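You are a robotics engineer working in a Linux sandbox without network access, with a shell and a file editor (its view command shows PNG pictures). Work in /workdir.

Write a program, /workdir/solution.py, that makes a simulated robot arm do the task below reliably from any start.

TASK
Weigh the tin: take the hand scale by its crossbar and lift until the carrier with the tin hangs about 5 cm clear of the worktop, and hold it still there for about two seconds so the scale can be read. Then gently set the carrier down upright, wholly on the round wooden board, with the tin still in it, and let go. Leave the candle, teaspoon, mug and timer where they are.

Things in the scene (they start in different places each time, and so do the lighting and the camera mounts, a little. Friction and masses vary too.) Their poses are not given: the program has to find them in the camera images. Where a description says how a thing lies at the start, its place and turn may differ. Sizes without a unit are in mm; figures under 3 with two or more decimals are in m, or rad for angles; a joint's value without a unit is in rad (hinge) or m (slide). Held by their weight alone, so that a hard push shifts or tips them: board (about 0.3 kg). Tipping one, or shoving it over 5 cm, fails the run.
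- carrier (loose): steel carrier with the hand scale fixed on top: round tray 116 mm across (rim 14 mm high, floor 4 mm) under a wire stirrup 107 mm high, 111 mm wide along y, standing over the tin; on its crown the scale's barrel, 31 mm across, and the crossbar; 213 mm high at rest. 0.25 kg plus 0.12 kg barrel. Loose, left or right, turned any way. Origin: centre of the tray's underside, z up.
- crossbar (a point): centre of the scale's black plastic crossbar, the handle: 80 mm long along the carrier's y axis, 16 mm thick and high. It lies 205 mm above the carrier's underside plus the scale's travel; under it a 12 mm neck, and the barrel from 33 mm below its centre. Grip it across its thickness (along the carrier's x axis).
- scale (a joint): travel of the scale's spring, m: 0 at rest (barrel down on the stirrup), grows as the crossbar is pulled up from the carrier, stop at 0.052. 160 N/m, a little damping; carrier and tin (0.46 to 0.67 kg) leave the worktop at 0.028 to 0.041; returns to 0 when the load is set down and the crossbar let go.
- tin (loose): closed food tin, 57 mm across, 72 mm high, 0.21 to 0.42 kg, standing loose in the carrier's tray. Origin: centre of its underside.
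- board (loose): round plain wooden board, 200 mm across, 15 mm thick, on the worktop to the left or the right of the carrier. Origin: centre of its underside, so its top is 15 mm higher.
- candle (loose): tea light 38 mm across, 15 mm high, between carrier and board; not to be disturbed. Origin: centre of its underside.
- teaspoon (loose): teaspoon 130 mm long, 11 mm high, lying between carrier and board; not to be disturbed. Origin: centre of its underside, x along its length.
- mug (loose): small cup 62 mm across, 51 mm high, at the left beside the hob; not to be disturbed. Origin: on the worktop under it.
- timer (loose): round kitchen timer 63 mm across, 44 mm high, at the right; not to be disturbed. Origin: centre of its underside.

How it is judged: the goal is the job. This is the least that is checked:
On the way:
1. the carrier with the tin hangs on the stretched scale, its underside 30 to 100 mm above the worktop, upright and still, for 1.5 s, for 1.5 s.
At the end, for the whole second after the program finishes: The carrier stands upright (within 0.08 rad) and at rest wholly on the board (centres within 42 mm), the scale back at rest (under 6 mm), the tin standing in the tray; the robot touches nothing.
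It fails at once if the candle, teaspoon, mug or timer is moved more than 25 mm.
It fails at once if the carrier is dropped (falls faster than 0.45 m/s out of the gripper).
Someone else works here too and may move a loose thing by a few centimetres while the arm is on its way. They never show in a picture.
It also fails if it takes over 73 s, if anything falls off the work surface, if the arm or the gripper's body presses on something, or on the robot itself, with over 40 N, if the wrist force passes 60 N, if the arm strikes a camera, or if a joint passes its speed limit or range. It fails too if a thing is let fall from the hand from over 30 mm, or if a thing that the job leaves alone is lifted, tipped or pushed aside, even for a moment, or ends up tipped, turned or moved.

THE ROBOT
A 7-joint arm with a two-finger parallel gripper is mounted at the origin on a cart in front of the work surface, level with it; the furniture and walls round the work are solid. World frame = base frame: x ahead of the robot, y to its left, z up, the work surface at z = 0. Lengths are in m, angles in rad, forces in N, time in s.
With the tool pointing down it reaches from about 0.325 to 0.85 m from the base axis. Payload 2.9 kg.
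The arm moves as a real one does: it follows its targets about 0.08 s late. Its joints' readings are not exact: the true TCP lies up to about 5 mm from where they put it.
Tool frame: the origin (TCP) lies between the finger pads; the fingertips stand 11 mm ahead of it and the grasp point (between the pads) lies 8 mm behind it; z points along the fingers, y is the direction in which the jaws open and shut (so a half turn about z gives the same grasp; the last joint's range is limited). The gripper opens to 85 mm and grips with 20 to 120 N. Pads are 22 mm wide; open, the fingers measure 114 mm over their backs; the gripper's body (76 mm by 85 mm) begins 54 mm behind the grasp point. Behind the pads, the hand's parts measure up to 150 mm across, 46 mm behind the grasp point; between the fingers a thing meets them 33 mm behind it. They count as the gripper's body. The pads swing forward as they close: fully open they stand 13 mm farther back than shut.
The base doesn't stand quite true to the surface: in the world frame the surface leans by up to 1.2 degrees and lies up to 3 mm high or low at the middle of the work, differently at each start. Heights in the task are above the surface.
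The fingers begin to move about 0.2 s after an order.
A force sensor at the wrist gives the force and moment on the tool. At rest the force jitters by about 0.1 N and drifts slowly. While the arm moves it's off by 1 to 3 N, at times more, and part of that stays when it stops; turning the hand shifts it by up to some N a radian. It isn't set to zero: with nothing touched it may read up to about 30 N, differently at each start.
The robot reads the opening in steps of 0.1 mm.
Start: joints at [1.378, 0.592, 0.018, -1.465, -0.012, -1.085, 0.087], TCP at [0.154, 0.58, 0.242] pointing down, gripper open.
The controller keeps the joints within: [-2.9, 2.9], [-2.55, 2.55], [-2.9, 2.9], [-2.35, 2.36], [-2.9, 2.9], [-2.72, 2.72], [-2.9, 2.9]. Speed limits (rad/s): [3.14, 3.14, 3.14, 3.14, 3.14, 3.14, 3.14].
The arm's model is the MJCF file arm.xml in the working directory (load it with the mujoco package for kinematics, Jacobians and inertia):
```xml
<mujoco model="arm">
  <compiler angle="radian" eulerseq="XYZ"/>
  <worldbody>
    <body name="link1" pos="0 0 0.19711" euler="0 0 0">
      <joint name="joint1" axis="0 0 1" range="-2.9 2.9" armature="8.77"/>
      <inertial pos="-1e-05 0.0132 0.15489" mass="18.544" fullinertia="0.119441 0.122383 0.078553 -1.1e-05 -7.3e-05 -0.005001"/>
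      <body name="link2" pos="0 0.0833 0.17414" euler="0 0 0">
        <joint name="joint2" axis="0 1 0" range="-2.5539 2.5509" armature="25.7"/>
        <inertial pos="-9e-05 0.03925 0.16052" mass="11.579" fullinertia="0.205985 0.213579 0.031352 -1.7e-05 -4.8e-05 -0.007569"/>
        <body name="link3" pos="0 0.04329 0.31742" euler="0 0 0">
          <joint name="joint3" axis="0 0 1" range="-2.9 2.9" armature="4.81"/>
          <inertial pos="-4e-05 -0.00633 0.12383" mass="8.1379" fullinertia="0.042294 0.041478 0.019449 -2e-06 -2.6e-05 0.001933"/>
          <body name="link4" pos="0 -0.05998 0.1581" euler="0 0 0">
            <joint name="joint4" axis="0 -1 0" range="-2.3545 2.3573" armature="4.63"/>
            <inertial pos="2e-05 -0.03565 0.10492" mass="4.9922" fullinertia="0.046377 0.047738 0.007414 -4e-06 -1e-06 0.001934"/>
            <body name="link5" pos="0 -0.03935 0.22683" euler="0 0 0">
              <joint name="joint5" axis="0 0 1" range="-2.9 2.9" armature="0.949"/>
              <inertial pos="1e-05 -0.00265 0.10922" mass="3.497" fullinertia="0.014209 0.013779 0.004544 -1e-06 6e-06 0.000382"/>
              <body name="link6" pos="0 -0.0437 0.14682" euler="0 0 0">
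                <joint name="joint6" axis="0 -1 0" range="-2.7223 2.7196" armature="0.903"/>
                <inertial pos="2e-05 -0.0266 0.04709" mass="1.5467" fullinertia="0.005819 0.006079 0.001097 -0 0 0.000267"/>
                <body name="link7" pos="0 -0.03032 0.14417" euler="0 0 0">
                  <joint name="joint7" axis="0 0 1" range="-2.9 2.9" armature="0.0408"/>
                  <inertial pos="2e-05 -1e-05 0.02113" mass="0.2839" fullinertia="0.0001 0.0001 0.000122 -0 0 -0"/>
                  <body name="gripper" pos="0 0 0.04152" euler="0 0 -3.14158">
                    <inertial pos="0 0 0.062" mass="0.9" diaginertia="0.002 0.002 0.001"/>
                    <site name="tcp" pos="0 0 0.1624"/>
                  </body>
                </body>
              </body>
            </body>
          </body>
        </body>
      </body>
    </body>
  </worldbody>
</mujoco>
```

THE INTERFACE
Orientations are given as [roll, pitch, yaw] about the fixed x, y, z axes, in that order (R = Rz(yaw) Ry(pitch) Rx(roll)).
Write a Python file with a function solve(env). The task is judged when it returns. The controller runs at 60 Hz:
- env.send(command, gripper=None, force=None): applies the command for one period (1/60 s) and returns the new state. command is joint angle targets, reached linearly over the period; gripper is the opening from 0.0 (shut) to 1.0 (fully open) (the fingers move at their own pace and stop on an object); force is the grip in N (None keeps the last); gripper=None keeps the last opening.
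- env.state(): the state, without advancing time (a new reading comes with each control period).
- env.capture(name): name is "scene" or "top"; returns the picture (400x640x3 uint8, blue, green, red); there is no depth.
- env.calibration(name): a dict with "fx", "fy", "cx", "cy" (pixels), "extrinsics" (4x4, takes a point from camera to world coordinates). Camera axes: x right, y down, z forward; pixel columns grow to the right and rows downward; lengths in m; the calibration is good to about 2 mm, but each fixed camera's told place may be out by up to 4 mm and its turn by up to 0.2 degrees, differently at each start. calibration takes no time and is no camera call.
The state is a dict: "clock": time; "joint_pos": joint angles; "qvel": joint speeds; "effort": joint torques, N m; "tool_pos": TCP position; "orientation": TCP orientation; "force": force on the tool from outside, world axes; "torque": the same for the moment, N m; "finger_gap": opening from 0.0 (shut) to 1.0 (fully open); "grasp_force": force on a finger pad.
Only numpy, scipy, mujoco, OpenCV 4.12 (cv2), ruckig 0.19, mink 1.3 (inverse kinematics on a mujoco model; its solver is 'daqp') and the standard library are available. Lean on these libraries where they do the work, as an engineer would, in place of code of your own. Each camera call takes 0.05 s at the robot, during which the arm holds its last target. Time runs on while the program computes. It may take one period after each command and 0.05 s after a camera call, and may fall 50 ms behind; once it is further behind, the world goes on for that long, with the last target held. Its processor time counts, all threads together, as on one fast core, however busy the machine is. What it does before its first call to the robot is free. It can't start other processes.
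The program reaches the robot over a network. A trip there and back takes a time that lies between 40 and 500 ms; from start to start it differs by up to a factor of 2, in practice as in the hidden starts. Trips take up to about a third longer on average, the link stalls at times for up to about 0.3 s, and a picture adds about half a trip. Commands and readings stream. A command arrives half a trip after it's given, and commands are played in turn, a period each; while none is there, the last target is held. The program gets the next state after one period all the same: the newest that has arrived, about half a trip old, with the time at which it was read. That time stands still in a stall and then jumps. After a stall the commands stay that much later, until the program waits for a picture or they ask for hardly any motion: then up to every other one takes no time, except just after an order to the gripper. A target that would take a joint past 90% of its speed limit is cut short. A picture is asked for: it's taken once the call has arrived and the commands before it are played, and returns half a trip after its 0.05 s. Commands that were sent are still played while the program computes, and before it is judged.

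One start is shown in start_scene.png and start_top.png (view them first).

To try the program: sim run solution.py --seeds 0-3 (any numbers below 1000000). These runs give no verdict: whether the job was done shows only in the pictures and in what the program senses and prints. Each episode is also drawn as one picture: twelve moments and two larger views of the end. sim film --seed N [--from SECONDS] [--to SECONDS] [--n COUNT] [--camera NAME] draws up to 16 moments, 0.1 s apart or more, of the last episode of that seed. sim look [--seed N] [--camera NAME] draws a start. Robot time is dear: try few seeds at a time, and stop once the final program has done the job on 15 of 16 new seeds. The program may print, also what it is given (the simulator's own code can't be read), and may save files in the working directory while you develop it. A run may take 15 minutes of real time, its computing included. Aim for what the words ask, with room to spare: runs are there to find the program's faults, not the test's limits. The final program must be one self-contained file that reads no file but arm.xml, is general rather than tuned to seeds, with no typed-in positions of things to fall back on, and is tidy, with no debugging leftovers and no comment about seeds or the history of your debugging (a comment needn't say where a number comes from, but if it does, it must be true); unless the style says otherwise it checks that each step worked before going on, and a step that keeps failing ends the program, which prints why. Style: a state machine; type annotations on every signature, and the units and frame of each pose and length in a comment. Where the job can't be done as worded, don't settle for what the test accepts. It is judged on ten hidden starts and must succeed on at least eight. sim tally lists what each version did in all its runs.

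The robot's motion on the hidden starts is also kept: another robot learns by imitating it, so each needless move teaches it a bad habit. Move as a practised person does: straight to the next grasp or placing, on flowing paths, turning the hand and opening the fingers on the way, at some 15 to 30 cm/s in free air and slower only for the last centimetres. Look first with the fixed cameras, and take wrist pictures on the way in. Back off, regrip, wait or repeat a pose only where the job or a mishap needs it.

View /workdir/start_scene.png

View /workdir/start_top.png

```bash
cd /workdir; ls -la; sim --help; sim run --help; sim look --help; sim film --help; nproc; python -V
```

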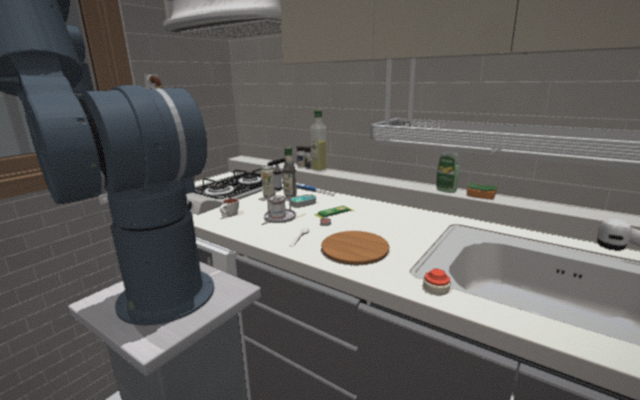

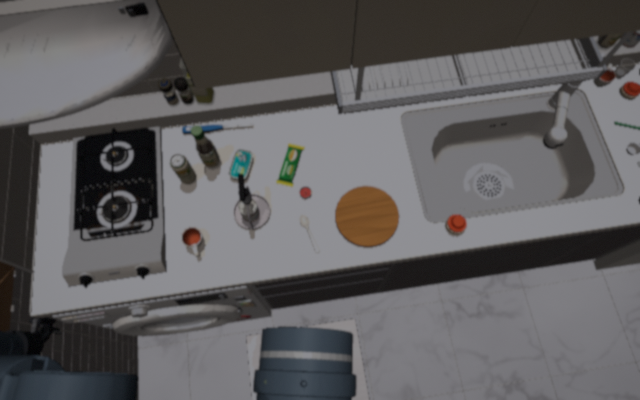

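```text
total 684
drwxr-xr-x  3 agent agent   4096 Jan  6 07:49 .
drwxr-xr-x 23 root  root    4096 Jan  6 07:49 ..
-rw-r--r--  1 agent agent   2439 Jan  1  1970 arm.xml
drwxr-xr-x  2 agent agent   4096 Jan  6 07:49 pics
-rw-r--r--  1 agent agent 407296 Jan  1  1970 start_scene.png
-rw-r--r--  1 agent agent 271531 Jan  1  1970 start_top.png
usage: sim [-h] {run,look,film,tally} ...

positional arguments:
  {run,look,film,tally}

options:
  -h, --help            show this help message and exit
usage: sim run [-h] [--seeds SEEDS] [--film] program

positional arguments:
  program

options:
  -h, --help     show this help message and exit
  --seeds SEEDS
  --film
usage: sim look [-h] [--seed SEED] [--camera CAMERA]

options:
  -h, --help       show this help message and exit
  --seed SEED
  --camera CAMERA
usage: sim film [-h] [--seed SEED] [--from START] [--to STOP] [--n N]
                [--camera CAMERA]

options:
  -h, --help       show this help message and exit
  --seed SEED
  --from START
  --to STOP
  --n N
  --camera CAMERA
4
Python 3.13.15
```

```bash
cd /workdir; sim tally; sim look --seed 1; sim look --seed 1 --camera top; ls -la pics; python -c "
import cv2
a=cv2.imread('start_scene.png');b=cv2.imread('start_top.png');print(a.shape,b.shape)
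A=cv2.resize(a[140:290,200:440],None,fx=5,fy=5,interpolation=cv2.INTER_CUBIC)
B=cv2.resize(b[120:270,170:410],None,fx=5,fy=5,interpolation=cv2.INTER_CUBIC)
import numpy as np
cv2.imwrite('/tmp/z.png',np.vstack([A,B]))
"
```

View /tmp/z.png

```text
no runs yet
picture: /workdir/pics/look_1.png
picture: /workdir/pics/look_2.png
total 660
drwxr-xr-x 2 agent agent   4096 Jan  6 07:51 .
drwxr-xr-x 3 agent agent   4096 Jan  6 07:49 ..
-rw-r--r-- 1 agent agent 394326 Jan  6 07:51 look_1.png
-rw-r--r-- 1 agent agent 268142 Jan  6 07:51 look_2.png
(400, 640, 3) (400, 640, 3)
```

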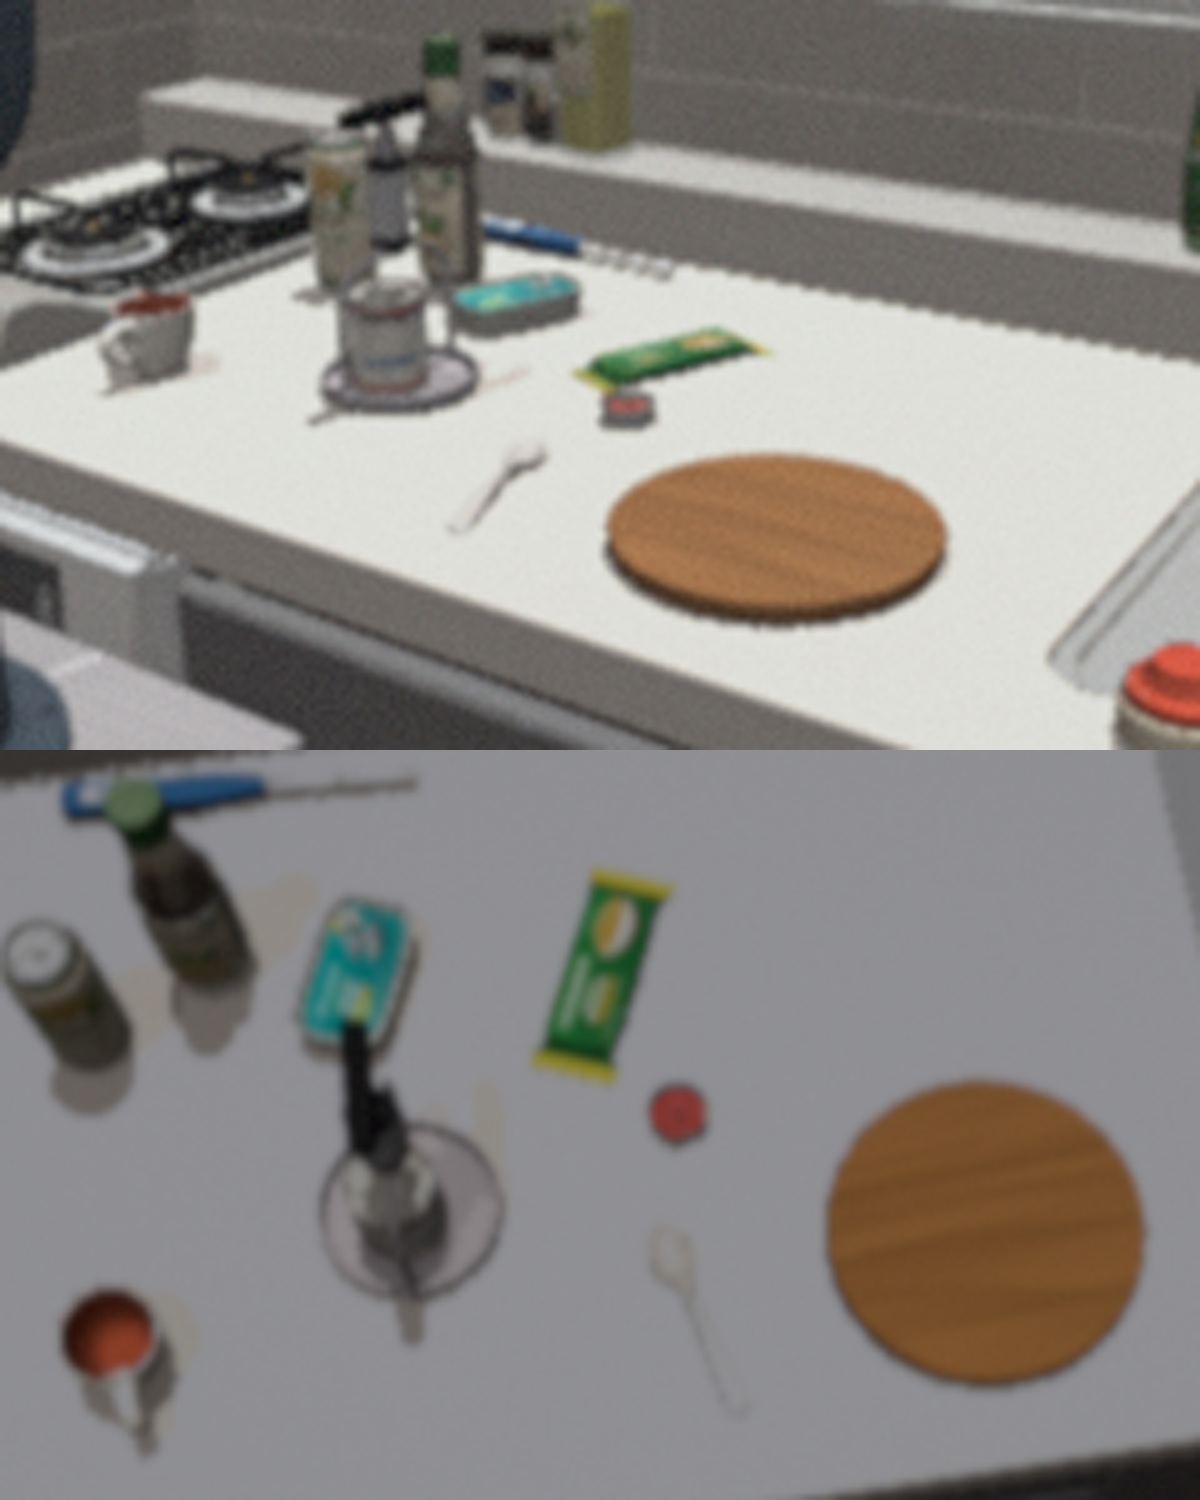

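```bash
cd /workdir; mkdir -p dev/look; for s in 1 2 3 4 5 6 7 8; do for c in scene top; do p=$(sim look --seed $s --camera $c | awk '{print $2}'); mv $p dev/look/${s}_$c.png; done; done; python -c "
import cv2,numpy as np
rows=[np.hstack([cv2.imread(f'dev/look/{s}_{c}.png') for c in ('scene','top')]) for s in range(1,9)]
cv2.imwrite('/tmp/a.png',np.vstack(rows[:4]));cv2.imwrite('/tmp/b.png',np.vstack(rows[4:]))
"
```

View /tmp/a.png

View /tmp/b.png

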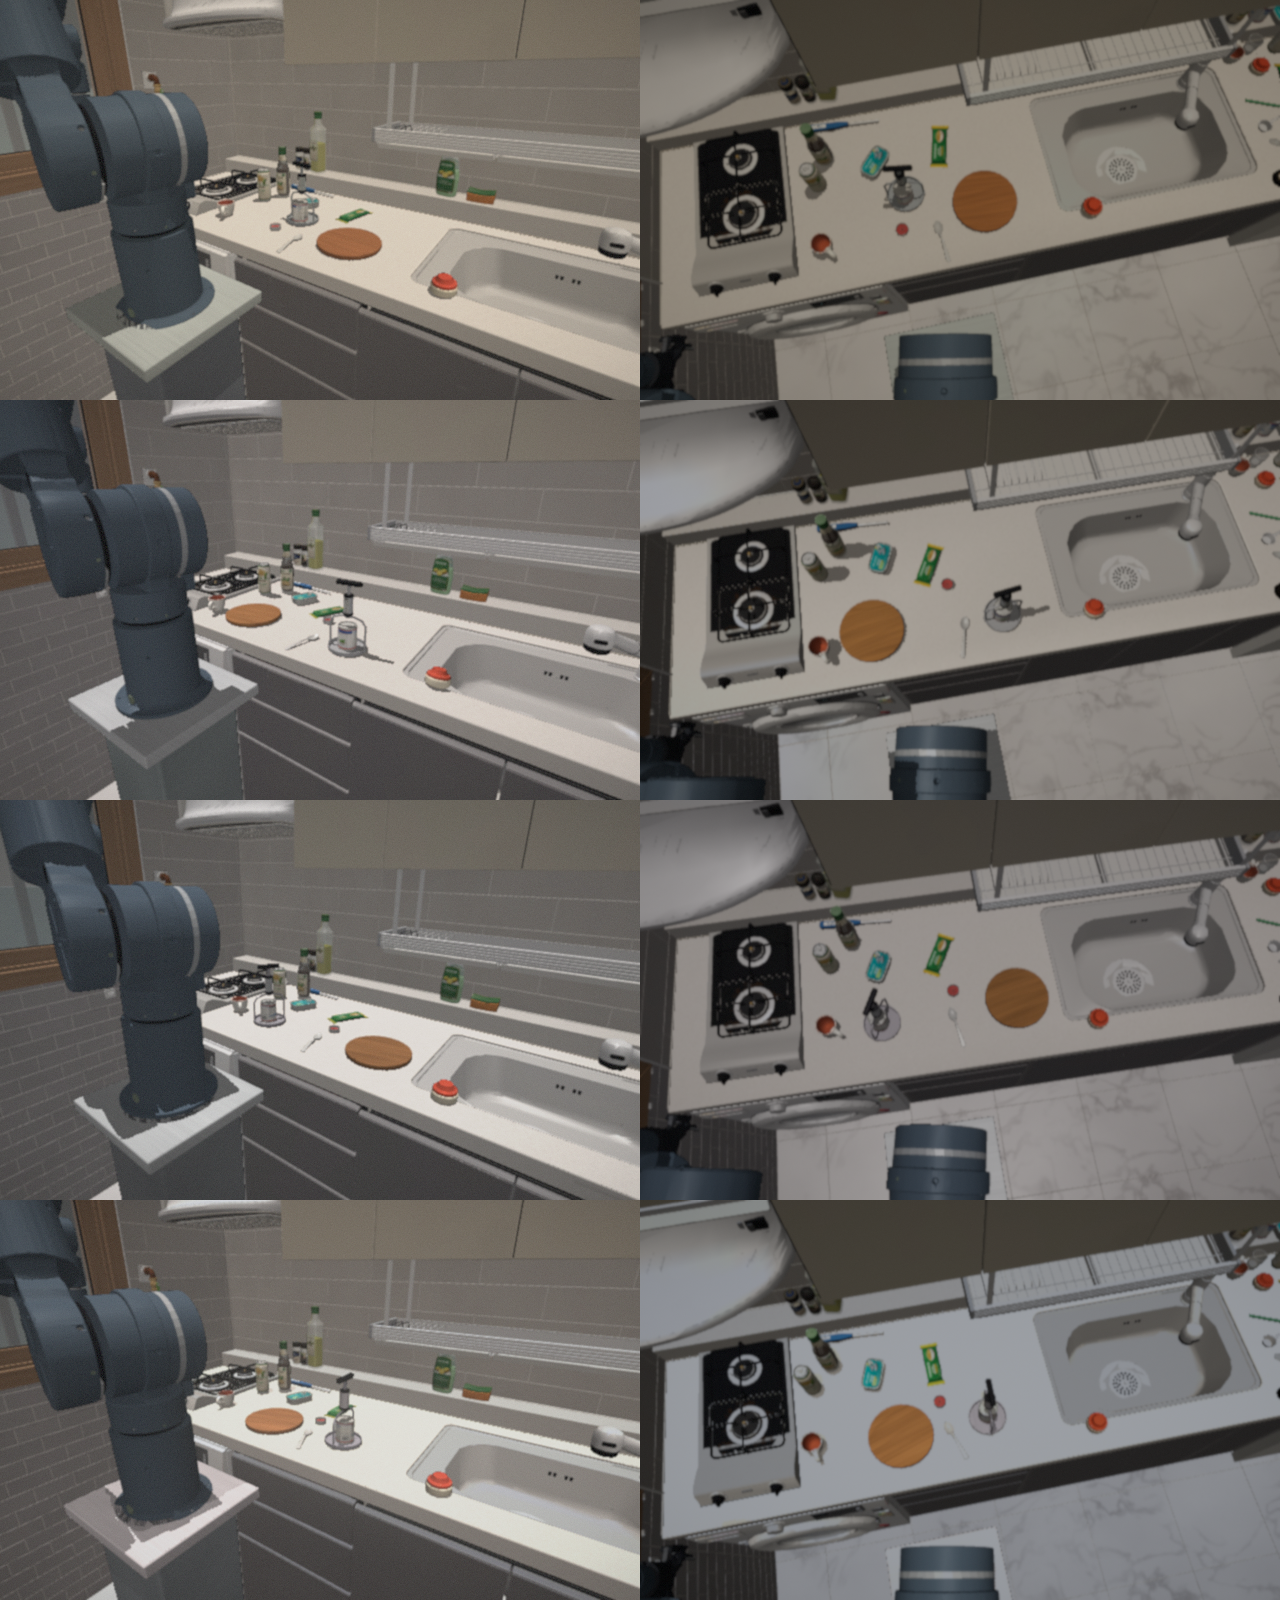

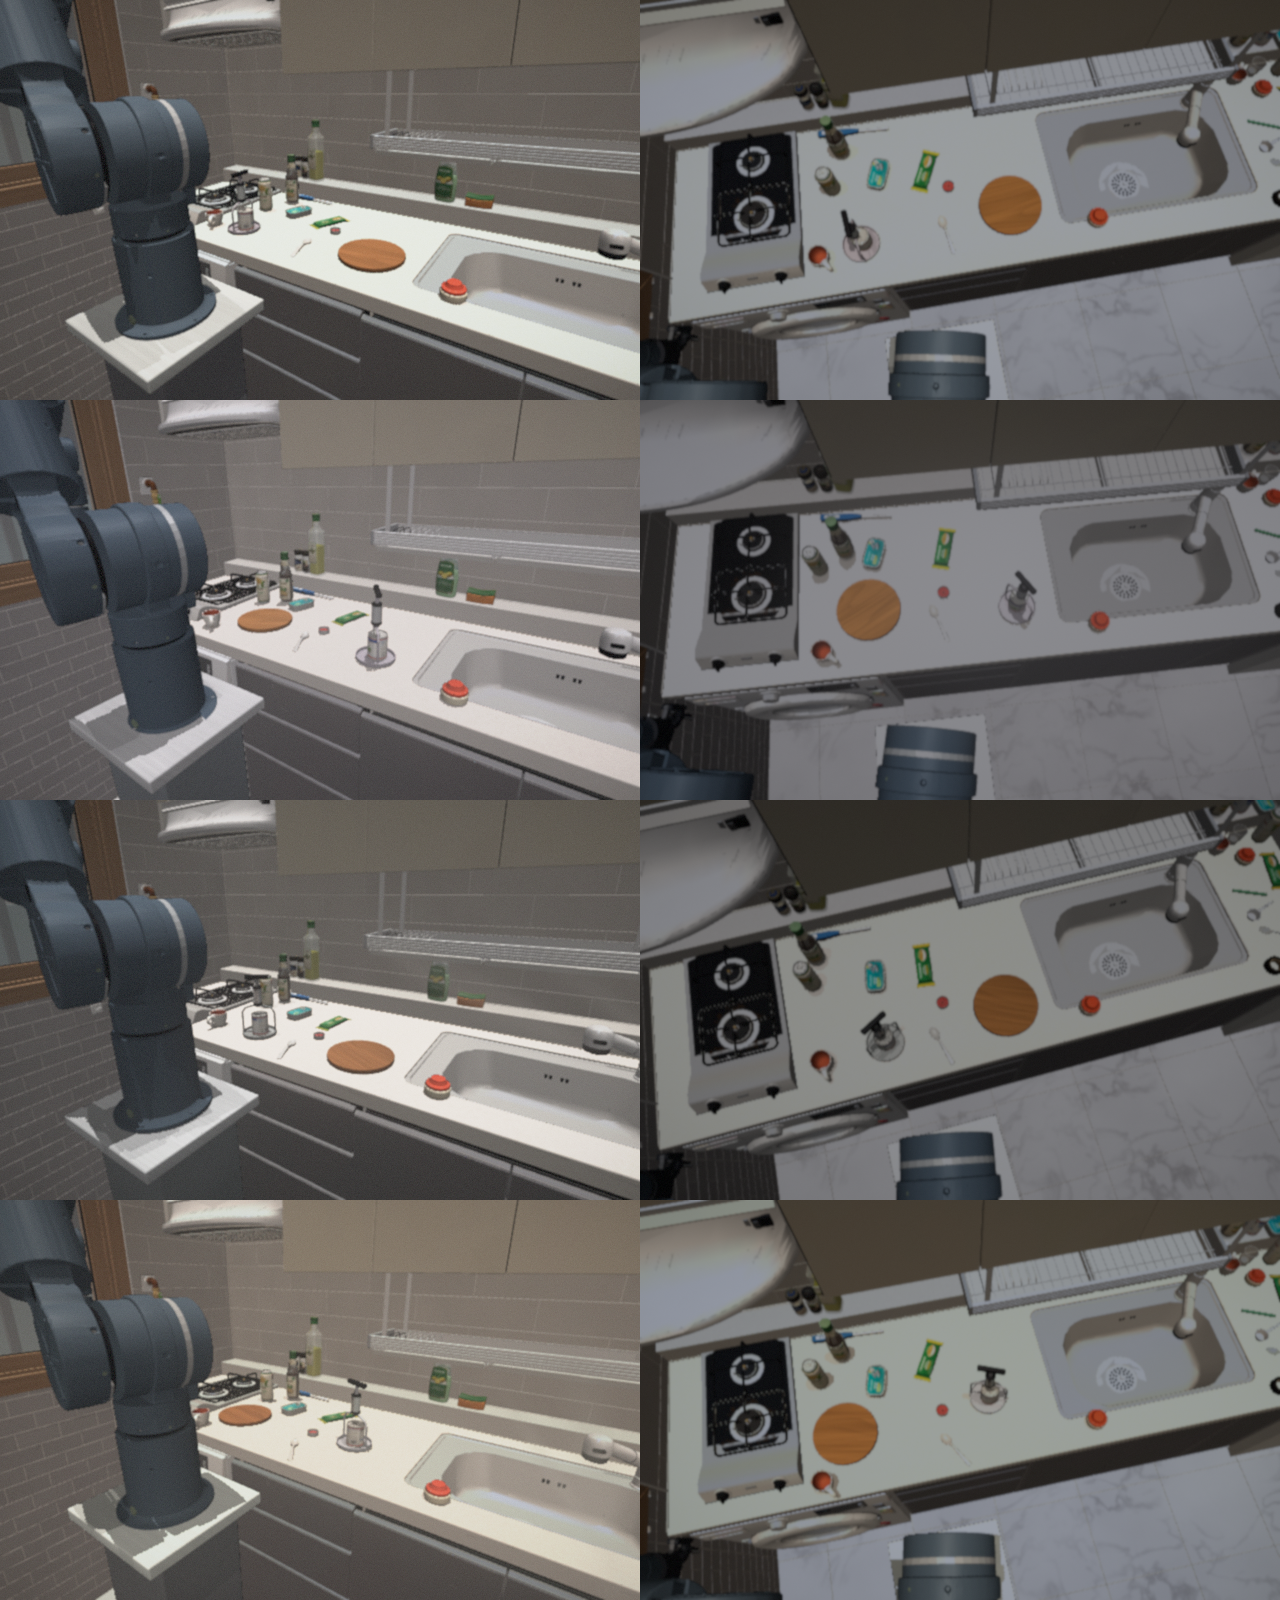

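```bash
cd /workdir; mkdir -p dev/cap; cat > dev/probe.py <<'E'
import numpy as np, pickle, glob, time
def solve(env):
    n=len(glob.glob('dev/cap/*.pkl'))
    s=env.state(); d={'s':s}
    if n==0: print(s)
    for c in ('top','scene'):
        d[c]=env.capture(c); d['cal_'+c]=env.calibration(c); print(c, env.state()['clock'])
    d['top2']=env.capture('top')
    if n==0: print(d['cal_top'],d['cal_scene'])
    cl=[]
    for i in range(20):
        cl.append(env.send(s['joint_pos'])['clock'])
    print(np.round(cl,3))
    pickle.dump(d,open(f'dev/cap/{n:02d}.pkl','wb'))
E
time sim run dev/probe.py --seeds 1-4; ls dev/cap pics
```

```text
seed 1: ran (2.86 s)
  peaks (forces smoothed over 0.04 s; joint_speed as a share of its limit): {'wrist_N': 0.16, 'joint_speed': 0.0}
  printed:
    {'clock': 0.0, 'joint_pos': array([ 1.37786013,  0.59201799,  0.02002822, -1.47133361, -0.01047044,
           -1.08490058,  0.08719584]), 'qvel': array([-0.00679224, -0.00118278, -0.00194446,  0.00172134, -0.00062252,
            0.00040946,  0.0011139 ]), 'effort': array([-2.05897765e+00, -1.25941997e+02, -7.32605594e+00,  2.27499060e+01,
           -1.82660849e+00,  1.53684814e-02,  4.32132717e-03]), 'tool_pos': array([0.15210983, 0.57702843, 0.23985832]), 'orientation': array([-3.14021953,  0.00667912,  1.31223347]), 'force': array([  2.4225296 , -15.36455504,  -6.97973477]), 'torque': array([-0.17273572,  0.03632987, -0.1647587 ]), 'grasp_force': 0.0, 'finger_gap': 1.0004683840749415}
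    top 0.2417
    scene 0.6333
    {'fx': 467.85556536208134, 'fy': 467.85556536208134, 'cx': 319.4755129285985, 'cy': 201.9000748722981, 'extrinsics': array([[-0.20702357, -0.93000619,  0.30369348,  0.05265362],
           [-0.97832909,  0.19795786, -0.06070316, -0.04043397],
           [-0.0036642 , -0.30967915, -0.95083405,  1.37578155],
           [ 0.        ,  0.        ,  0.        ,  1.        ]])} {'fx': 358.26111896070034, 'fy': 358.26111896070034, 'cx': 320.79379564584076, 'cy': 196.86667274381523, 'extrinsics': array([[ 0.56559248, -0.28360026,  0.77438752, -0.37416431],
           [-0.82459523, -0.18063496,  0.5361098 , -0.70191933],
           [-0.01215942, -0.94177593, -0.33602119,  0.50712918],
           [ 0.        ,  0.        ,  0.        ,  1.        ]])}
    [1.017 1.025 1.033 1.05  1.058 1.075 1.117 1.133 1.15  1.167 1.183 1.192
     1.208 1.233 1.25  1.267 1.283 1.3   1.317 1.333]
seed 2: ran (2.42 s)
  peaks (forces smoothed over 0.04 s; joint_speed as a share of its limit): {'wrist_N': 1.2, 'joint_speed': 0.02}
  printed:
    {'clock': 0.0, 'joint_pos': array([ 1.37749271,  0.60226487,  0.02004551, -1.47143958, -0.01048587,
           -1.08484671,  0.08720282]), 'qvel': array([-0.00830763, -0.00239806, -0.00696244,  0.00134415, -0.00220701,
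            0.00053248,  0.00026813]), 'effort': array([ 1.73151018e-01, -8.28856477e+01, -7.16742721e+00,  2.23065010e+01,
           -1.75153068e+00, -1.67185368e-01, -7.90468412e-04]), 'tool_pos': array([0.15204579, 0.57558802, 0.23372837]), 'orientation': array([-3.14089941,  0.01695534,  1.31187379]), 'force': array([ -0.62586736,  -5.88884705, -23.22135197]), 'torque': array([ 0.17236746,  0.3354537 , -0.09169719]), 'grasp_force': 0.0, 'finger_gap': 1.0004683840749415}
    top 0.175
    scene 0.4167
    {'fx': 467.85556536208134, 'fy': 467.85556536208134, 'cx': 319.4755129285985, 'cy': 201.9000748722981, 'extrinsics': array([[-0.17370437, -0.92513735,  0.33756137,  0.00953613],
           [-0.98446876,  0.17198722, -0.03523723, -0.06786051],
           [-0.02545696, -0.33843948, -0.94064375,  1.39417074],
           [ 0.        ,  0.        ,  0.        ,  1.        ]])} {'fx': 358.26111896070034, 'fy': 358.26111896070034, 'cx': 320.79379564584076, 'cy': 196.86667274381523, 'extrinsics': array([[ 0.56651027, -0.26605047,  0.77992517, -0.40350751],
           [-0.82403552, -0.17644285,  0.53836175, -0.72900913],
           [-0.00561918, -0.9476735 , -0.31919172,  0.48647655],
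           [ 0.        ,  0.        ,  0.        ,  1.        ]])}
    [0.658 0.683 0.692 0.708 0.725 0.75  0.767 0.783 0.792 0.817 0.833 0.85
     0.867 0.883 0.9   0.917 0.925 0.942 0.95  0.983]
seed 3: ran (2.72 s)
  peaks (forces smoothed over 0.04 s; joint_speed as a share of its limit): {'wrist_N': 1.21, 'joint_speed': 0.02}
  printed:
    {'clock': 0.0, 'joint_pos': array([ 1.37725015,  0.60221937,  0.01989189, -1.47146154, -0.01049446,
           -1.08487478,  0.08720591]), 'qvel': array([-0.00905249, -0.00178698, -0.00824049,  0.00206328, -0.00306243,
           -0.00144283, -0.00016463]), 'effort': array([ 1.75334824e+00, -8.25208233e+01, -6.61261119e+00,  2.23751979e+01,
           -1.70596427e+00, -5.99258509e-02,  5.18583692e-03]), 'tool_pos': array([0.15226699, 0.5754988 , 0.23376344]), 'orientation': array([-3.14099507,  0.01695341,  1.31150435]), 'force': array([ 7.61508995, -0.0428513 ,  0.68726181]), 'torque': array([ 0.00090774, -0.1053992 , -0.06269748]), 'grasp_force': 0.0, 'finger_gap': 1.0004683840749415}
    top 0.225
    scene 0.5667
    {'fx': 467.85556536208134, 'fy': 467.85556536208134, 'cx': 319.4755129285985, 'cy': 201.9000748722981, 'extrinsics': array([[-0.14749154, -0.92724584,  0.34418221,  0.00242082],
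           [-0.98901015,  0.14187377, -0.04160227, -0.05703333],
           [-0.01025489, -0.34653568, -0.93798074,  1.37993236],
           [ 0.        ,  0.        ,  0.        ,  1.        ]])} {'fx': 358.26111896070034, 'fy': 358.26111896070034, 'cx': 320.79379564584076, 'cy': 196.86667274381523, 'extrinsics': array([[ 0.58659482, -0.2277202 ,  0.77720655, -0.40260727],
           [-0.80925683, -0.20246613,  0.55146247, -0.71377829],
           [ 0.03177886, -0.95244474, -0.30304971,  0.47971968],
           [ 0.        ,  0.        ,  0.        ,  1.        ]])}
    [0.892 0.925 0.933 0.95  0.975 0.992 1.008 1.025 1.042 1.058 1.075 1.092
     1.1   1.117 1.133 1.15  1.167 1.183 1.208 1.225]
seed 4: ran (2.69 s)
  peaks (forces smoothed over 0.04 s; joint_speed as a share of its limit): {'wrist_N': 0.15, 'joint_speed': 0.0}
  printed:
    {'clock': 0.0, 'joint_pos': array([ 1.37779419,  0.59201847,  0.01998951, -1.4713243 , -0.01047802,
           -1.08491114,  0.087184  ]), 'qvel': array([-5.73254923e-03, -2.02696175e-03, -4.81096643e-03, -1.19948479e-04,
           -4.85106908e-04,  9.73633140e-05, -2.69715007e-04]), 'effort': array([-1.08864526e+00, -1.25842298e+02, -7.28605083e+00,  2.27685160e+01,
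           -1.81842520e+00,  2.51487191e-02, -1.81215095e-03]), 'tool_pos': array([0.15217102, 0.57700995, 0.23986516]), 'orientation': array([-3.14024784,  0.00667883,  1.31215055]), 'force': array([-18.93837194,  -1.57284009,  -5.73496917]), 'torque': array([ 0.02781871,  0.5898166 , -0.19568067]), 'grasp_force': 0.0, 'finger_gap': 1.0004683840749415}
    top 0.2417
    scene 0.55
    {'fx': 467.85556536208134, 'fy': 467.85556536208134, 'cx': 319.4755129285985, 'cy': 201.9000748722981, 'extrinsics': array([[-0.19902425, -0.922058  ,  0.33196143,  0.04780154],
           [-0.97998842,  0.18845629, -0.06408527, -0.03860637],
           [-0.00346988, -0.33807288, -0.94111354,  1.37414613],
           [ 0.        ,  0.        ,  0.        ,  1.        ]])} {'fx': 358.26111896070034, 'fy': 358.26111896070034, 'cx': 320.79379564584076, 'cy': 196.86667274381523, 'extrinsics': array([[ 0.56087879, -0.29639704,  0.7730225 , -0.3800392 ],
           [-0.82789716, -0.20207808,  0.52321195, -0.69770009],
           [ 0.00113243, -0.93344161, -0.35872758,  0.52749484],
           [ 0.        ,  0.        ,  0.        ,  1.        ]])}
    [0.867 0.9   0.917 0.933 0.95  0.975 0.992 0.992 1.008 1.042 1.05  1.067
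     1.075 1.083 1.117 1.133 1.15  1.167 1.192 1.208]
seed 1 drawn, picture: /workdir/pics/film_4_1.png
seed 2 drawn, picture: /workdir/pics/film_4_2.png
seed 3 drawn, picture: /workdir/pics/film_4_3.png
seed 4 drawn, picture: /workdir/pics/film_4_4.png
4 run
dev/cap:
00.pkl

pics:
film_4_1.png
film_4_2.png
film_4_3.png
film_4_4.png
look_1.png
look_2.png

real	0m31.872s
user	0m0.064s
sys	0m0.009s
```

View /workdir/pics/film_4_2.png

```bash
cd /workdir; python -c "
import pickle,cv2,numpy as np
d=pickle.load(open('dev/cap/00.pkl','rb'));print(d['cal_top'])
for s in range(1,5):
  print(s,np.abs(cv2.imread(f'dev/look/{s}_top.png').astype(float)-d['top']).mean())
print((d['top'].astype(float)-d['top2']).std())
ims=[]
for s in range(1,9):
  b=cv2.imread(f'dev/look/{s}_top.png')[130:280,150:430]
  ims.append(cv2.resize(b,None,fx=3,fy=3,interpolation=cv2.INTER_CUBIC))
cv2.imwrite('/tmp/z.png',np.vstack([np.hstack(ims[i:i+2]) for i in range(0,8,2)]))
"
```

View /tmp/z.png

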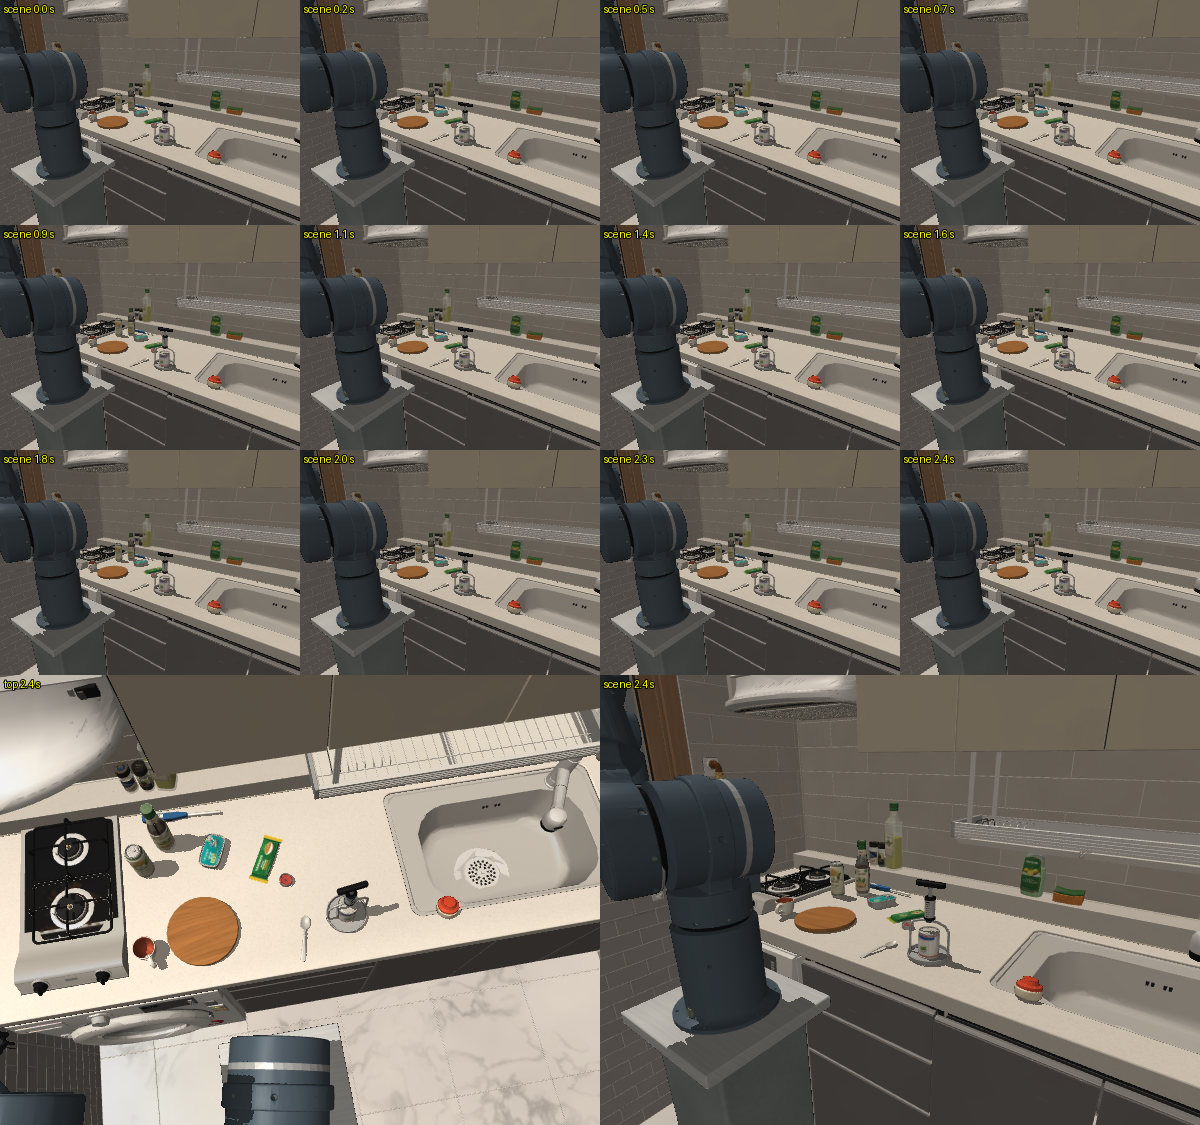

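```text
{'fx': 467.85556536208134, 'fy': 467.85556536208134, 'cx': 319.4755129285985, 'cy': 201.9000748722981, 'extrinsics': array([[-0.19902425, -0.922058  ,  0.33196143,  0.04780154],
       [-0.97998842,  0.18845629, -0.06408527, -0.03860637],
       [-0.00346988, -0.33807288, -0.94111354,  1.37414613],
       [ 0.        ,  0.        ,  0.        ,  1.        ]])}
1 26.190811197916666
2 22.665975260416666
3 21.54089453125
4 0.5158541666666666
0.8315851429217059
```

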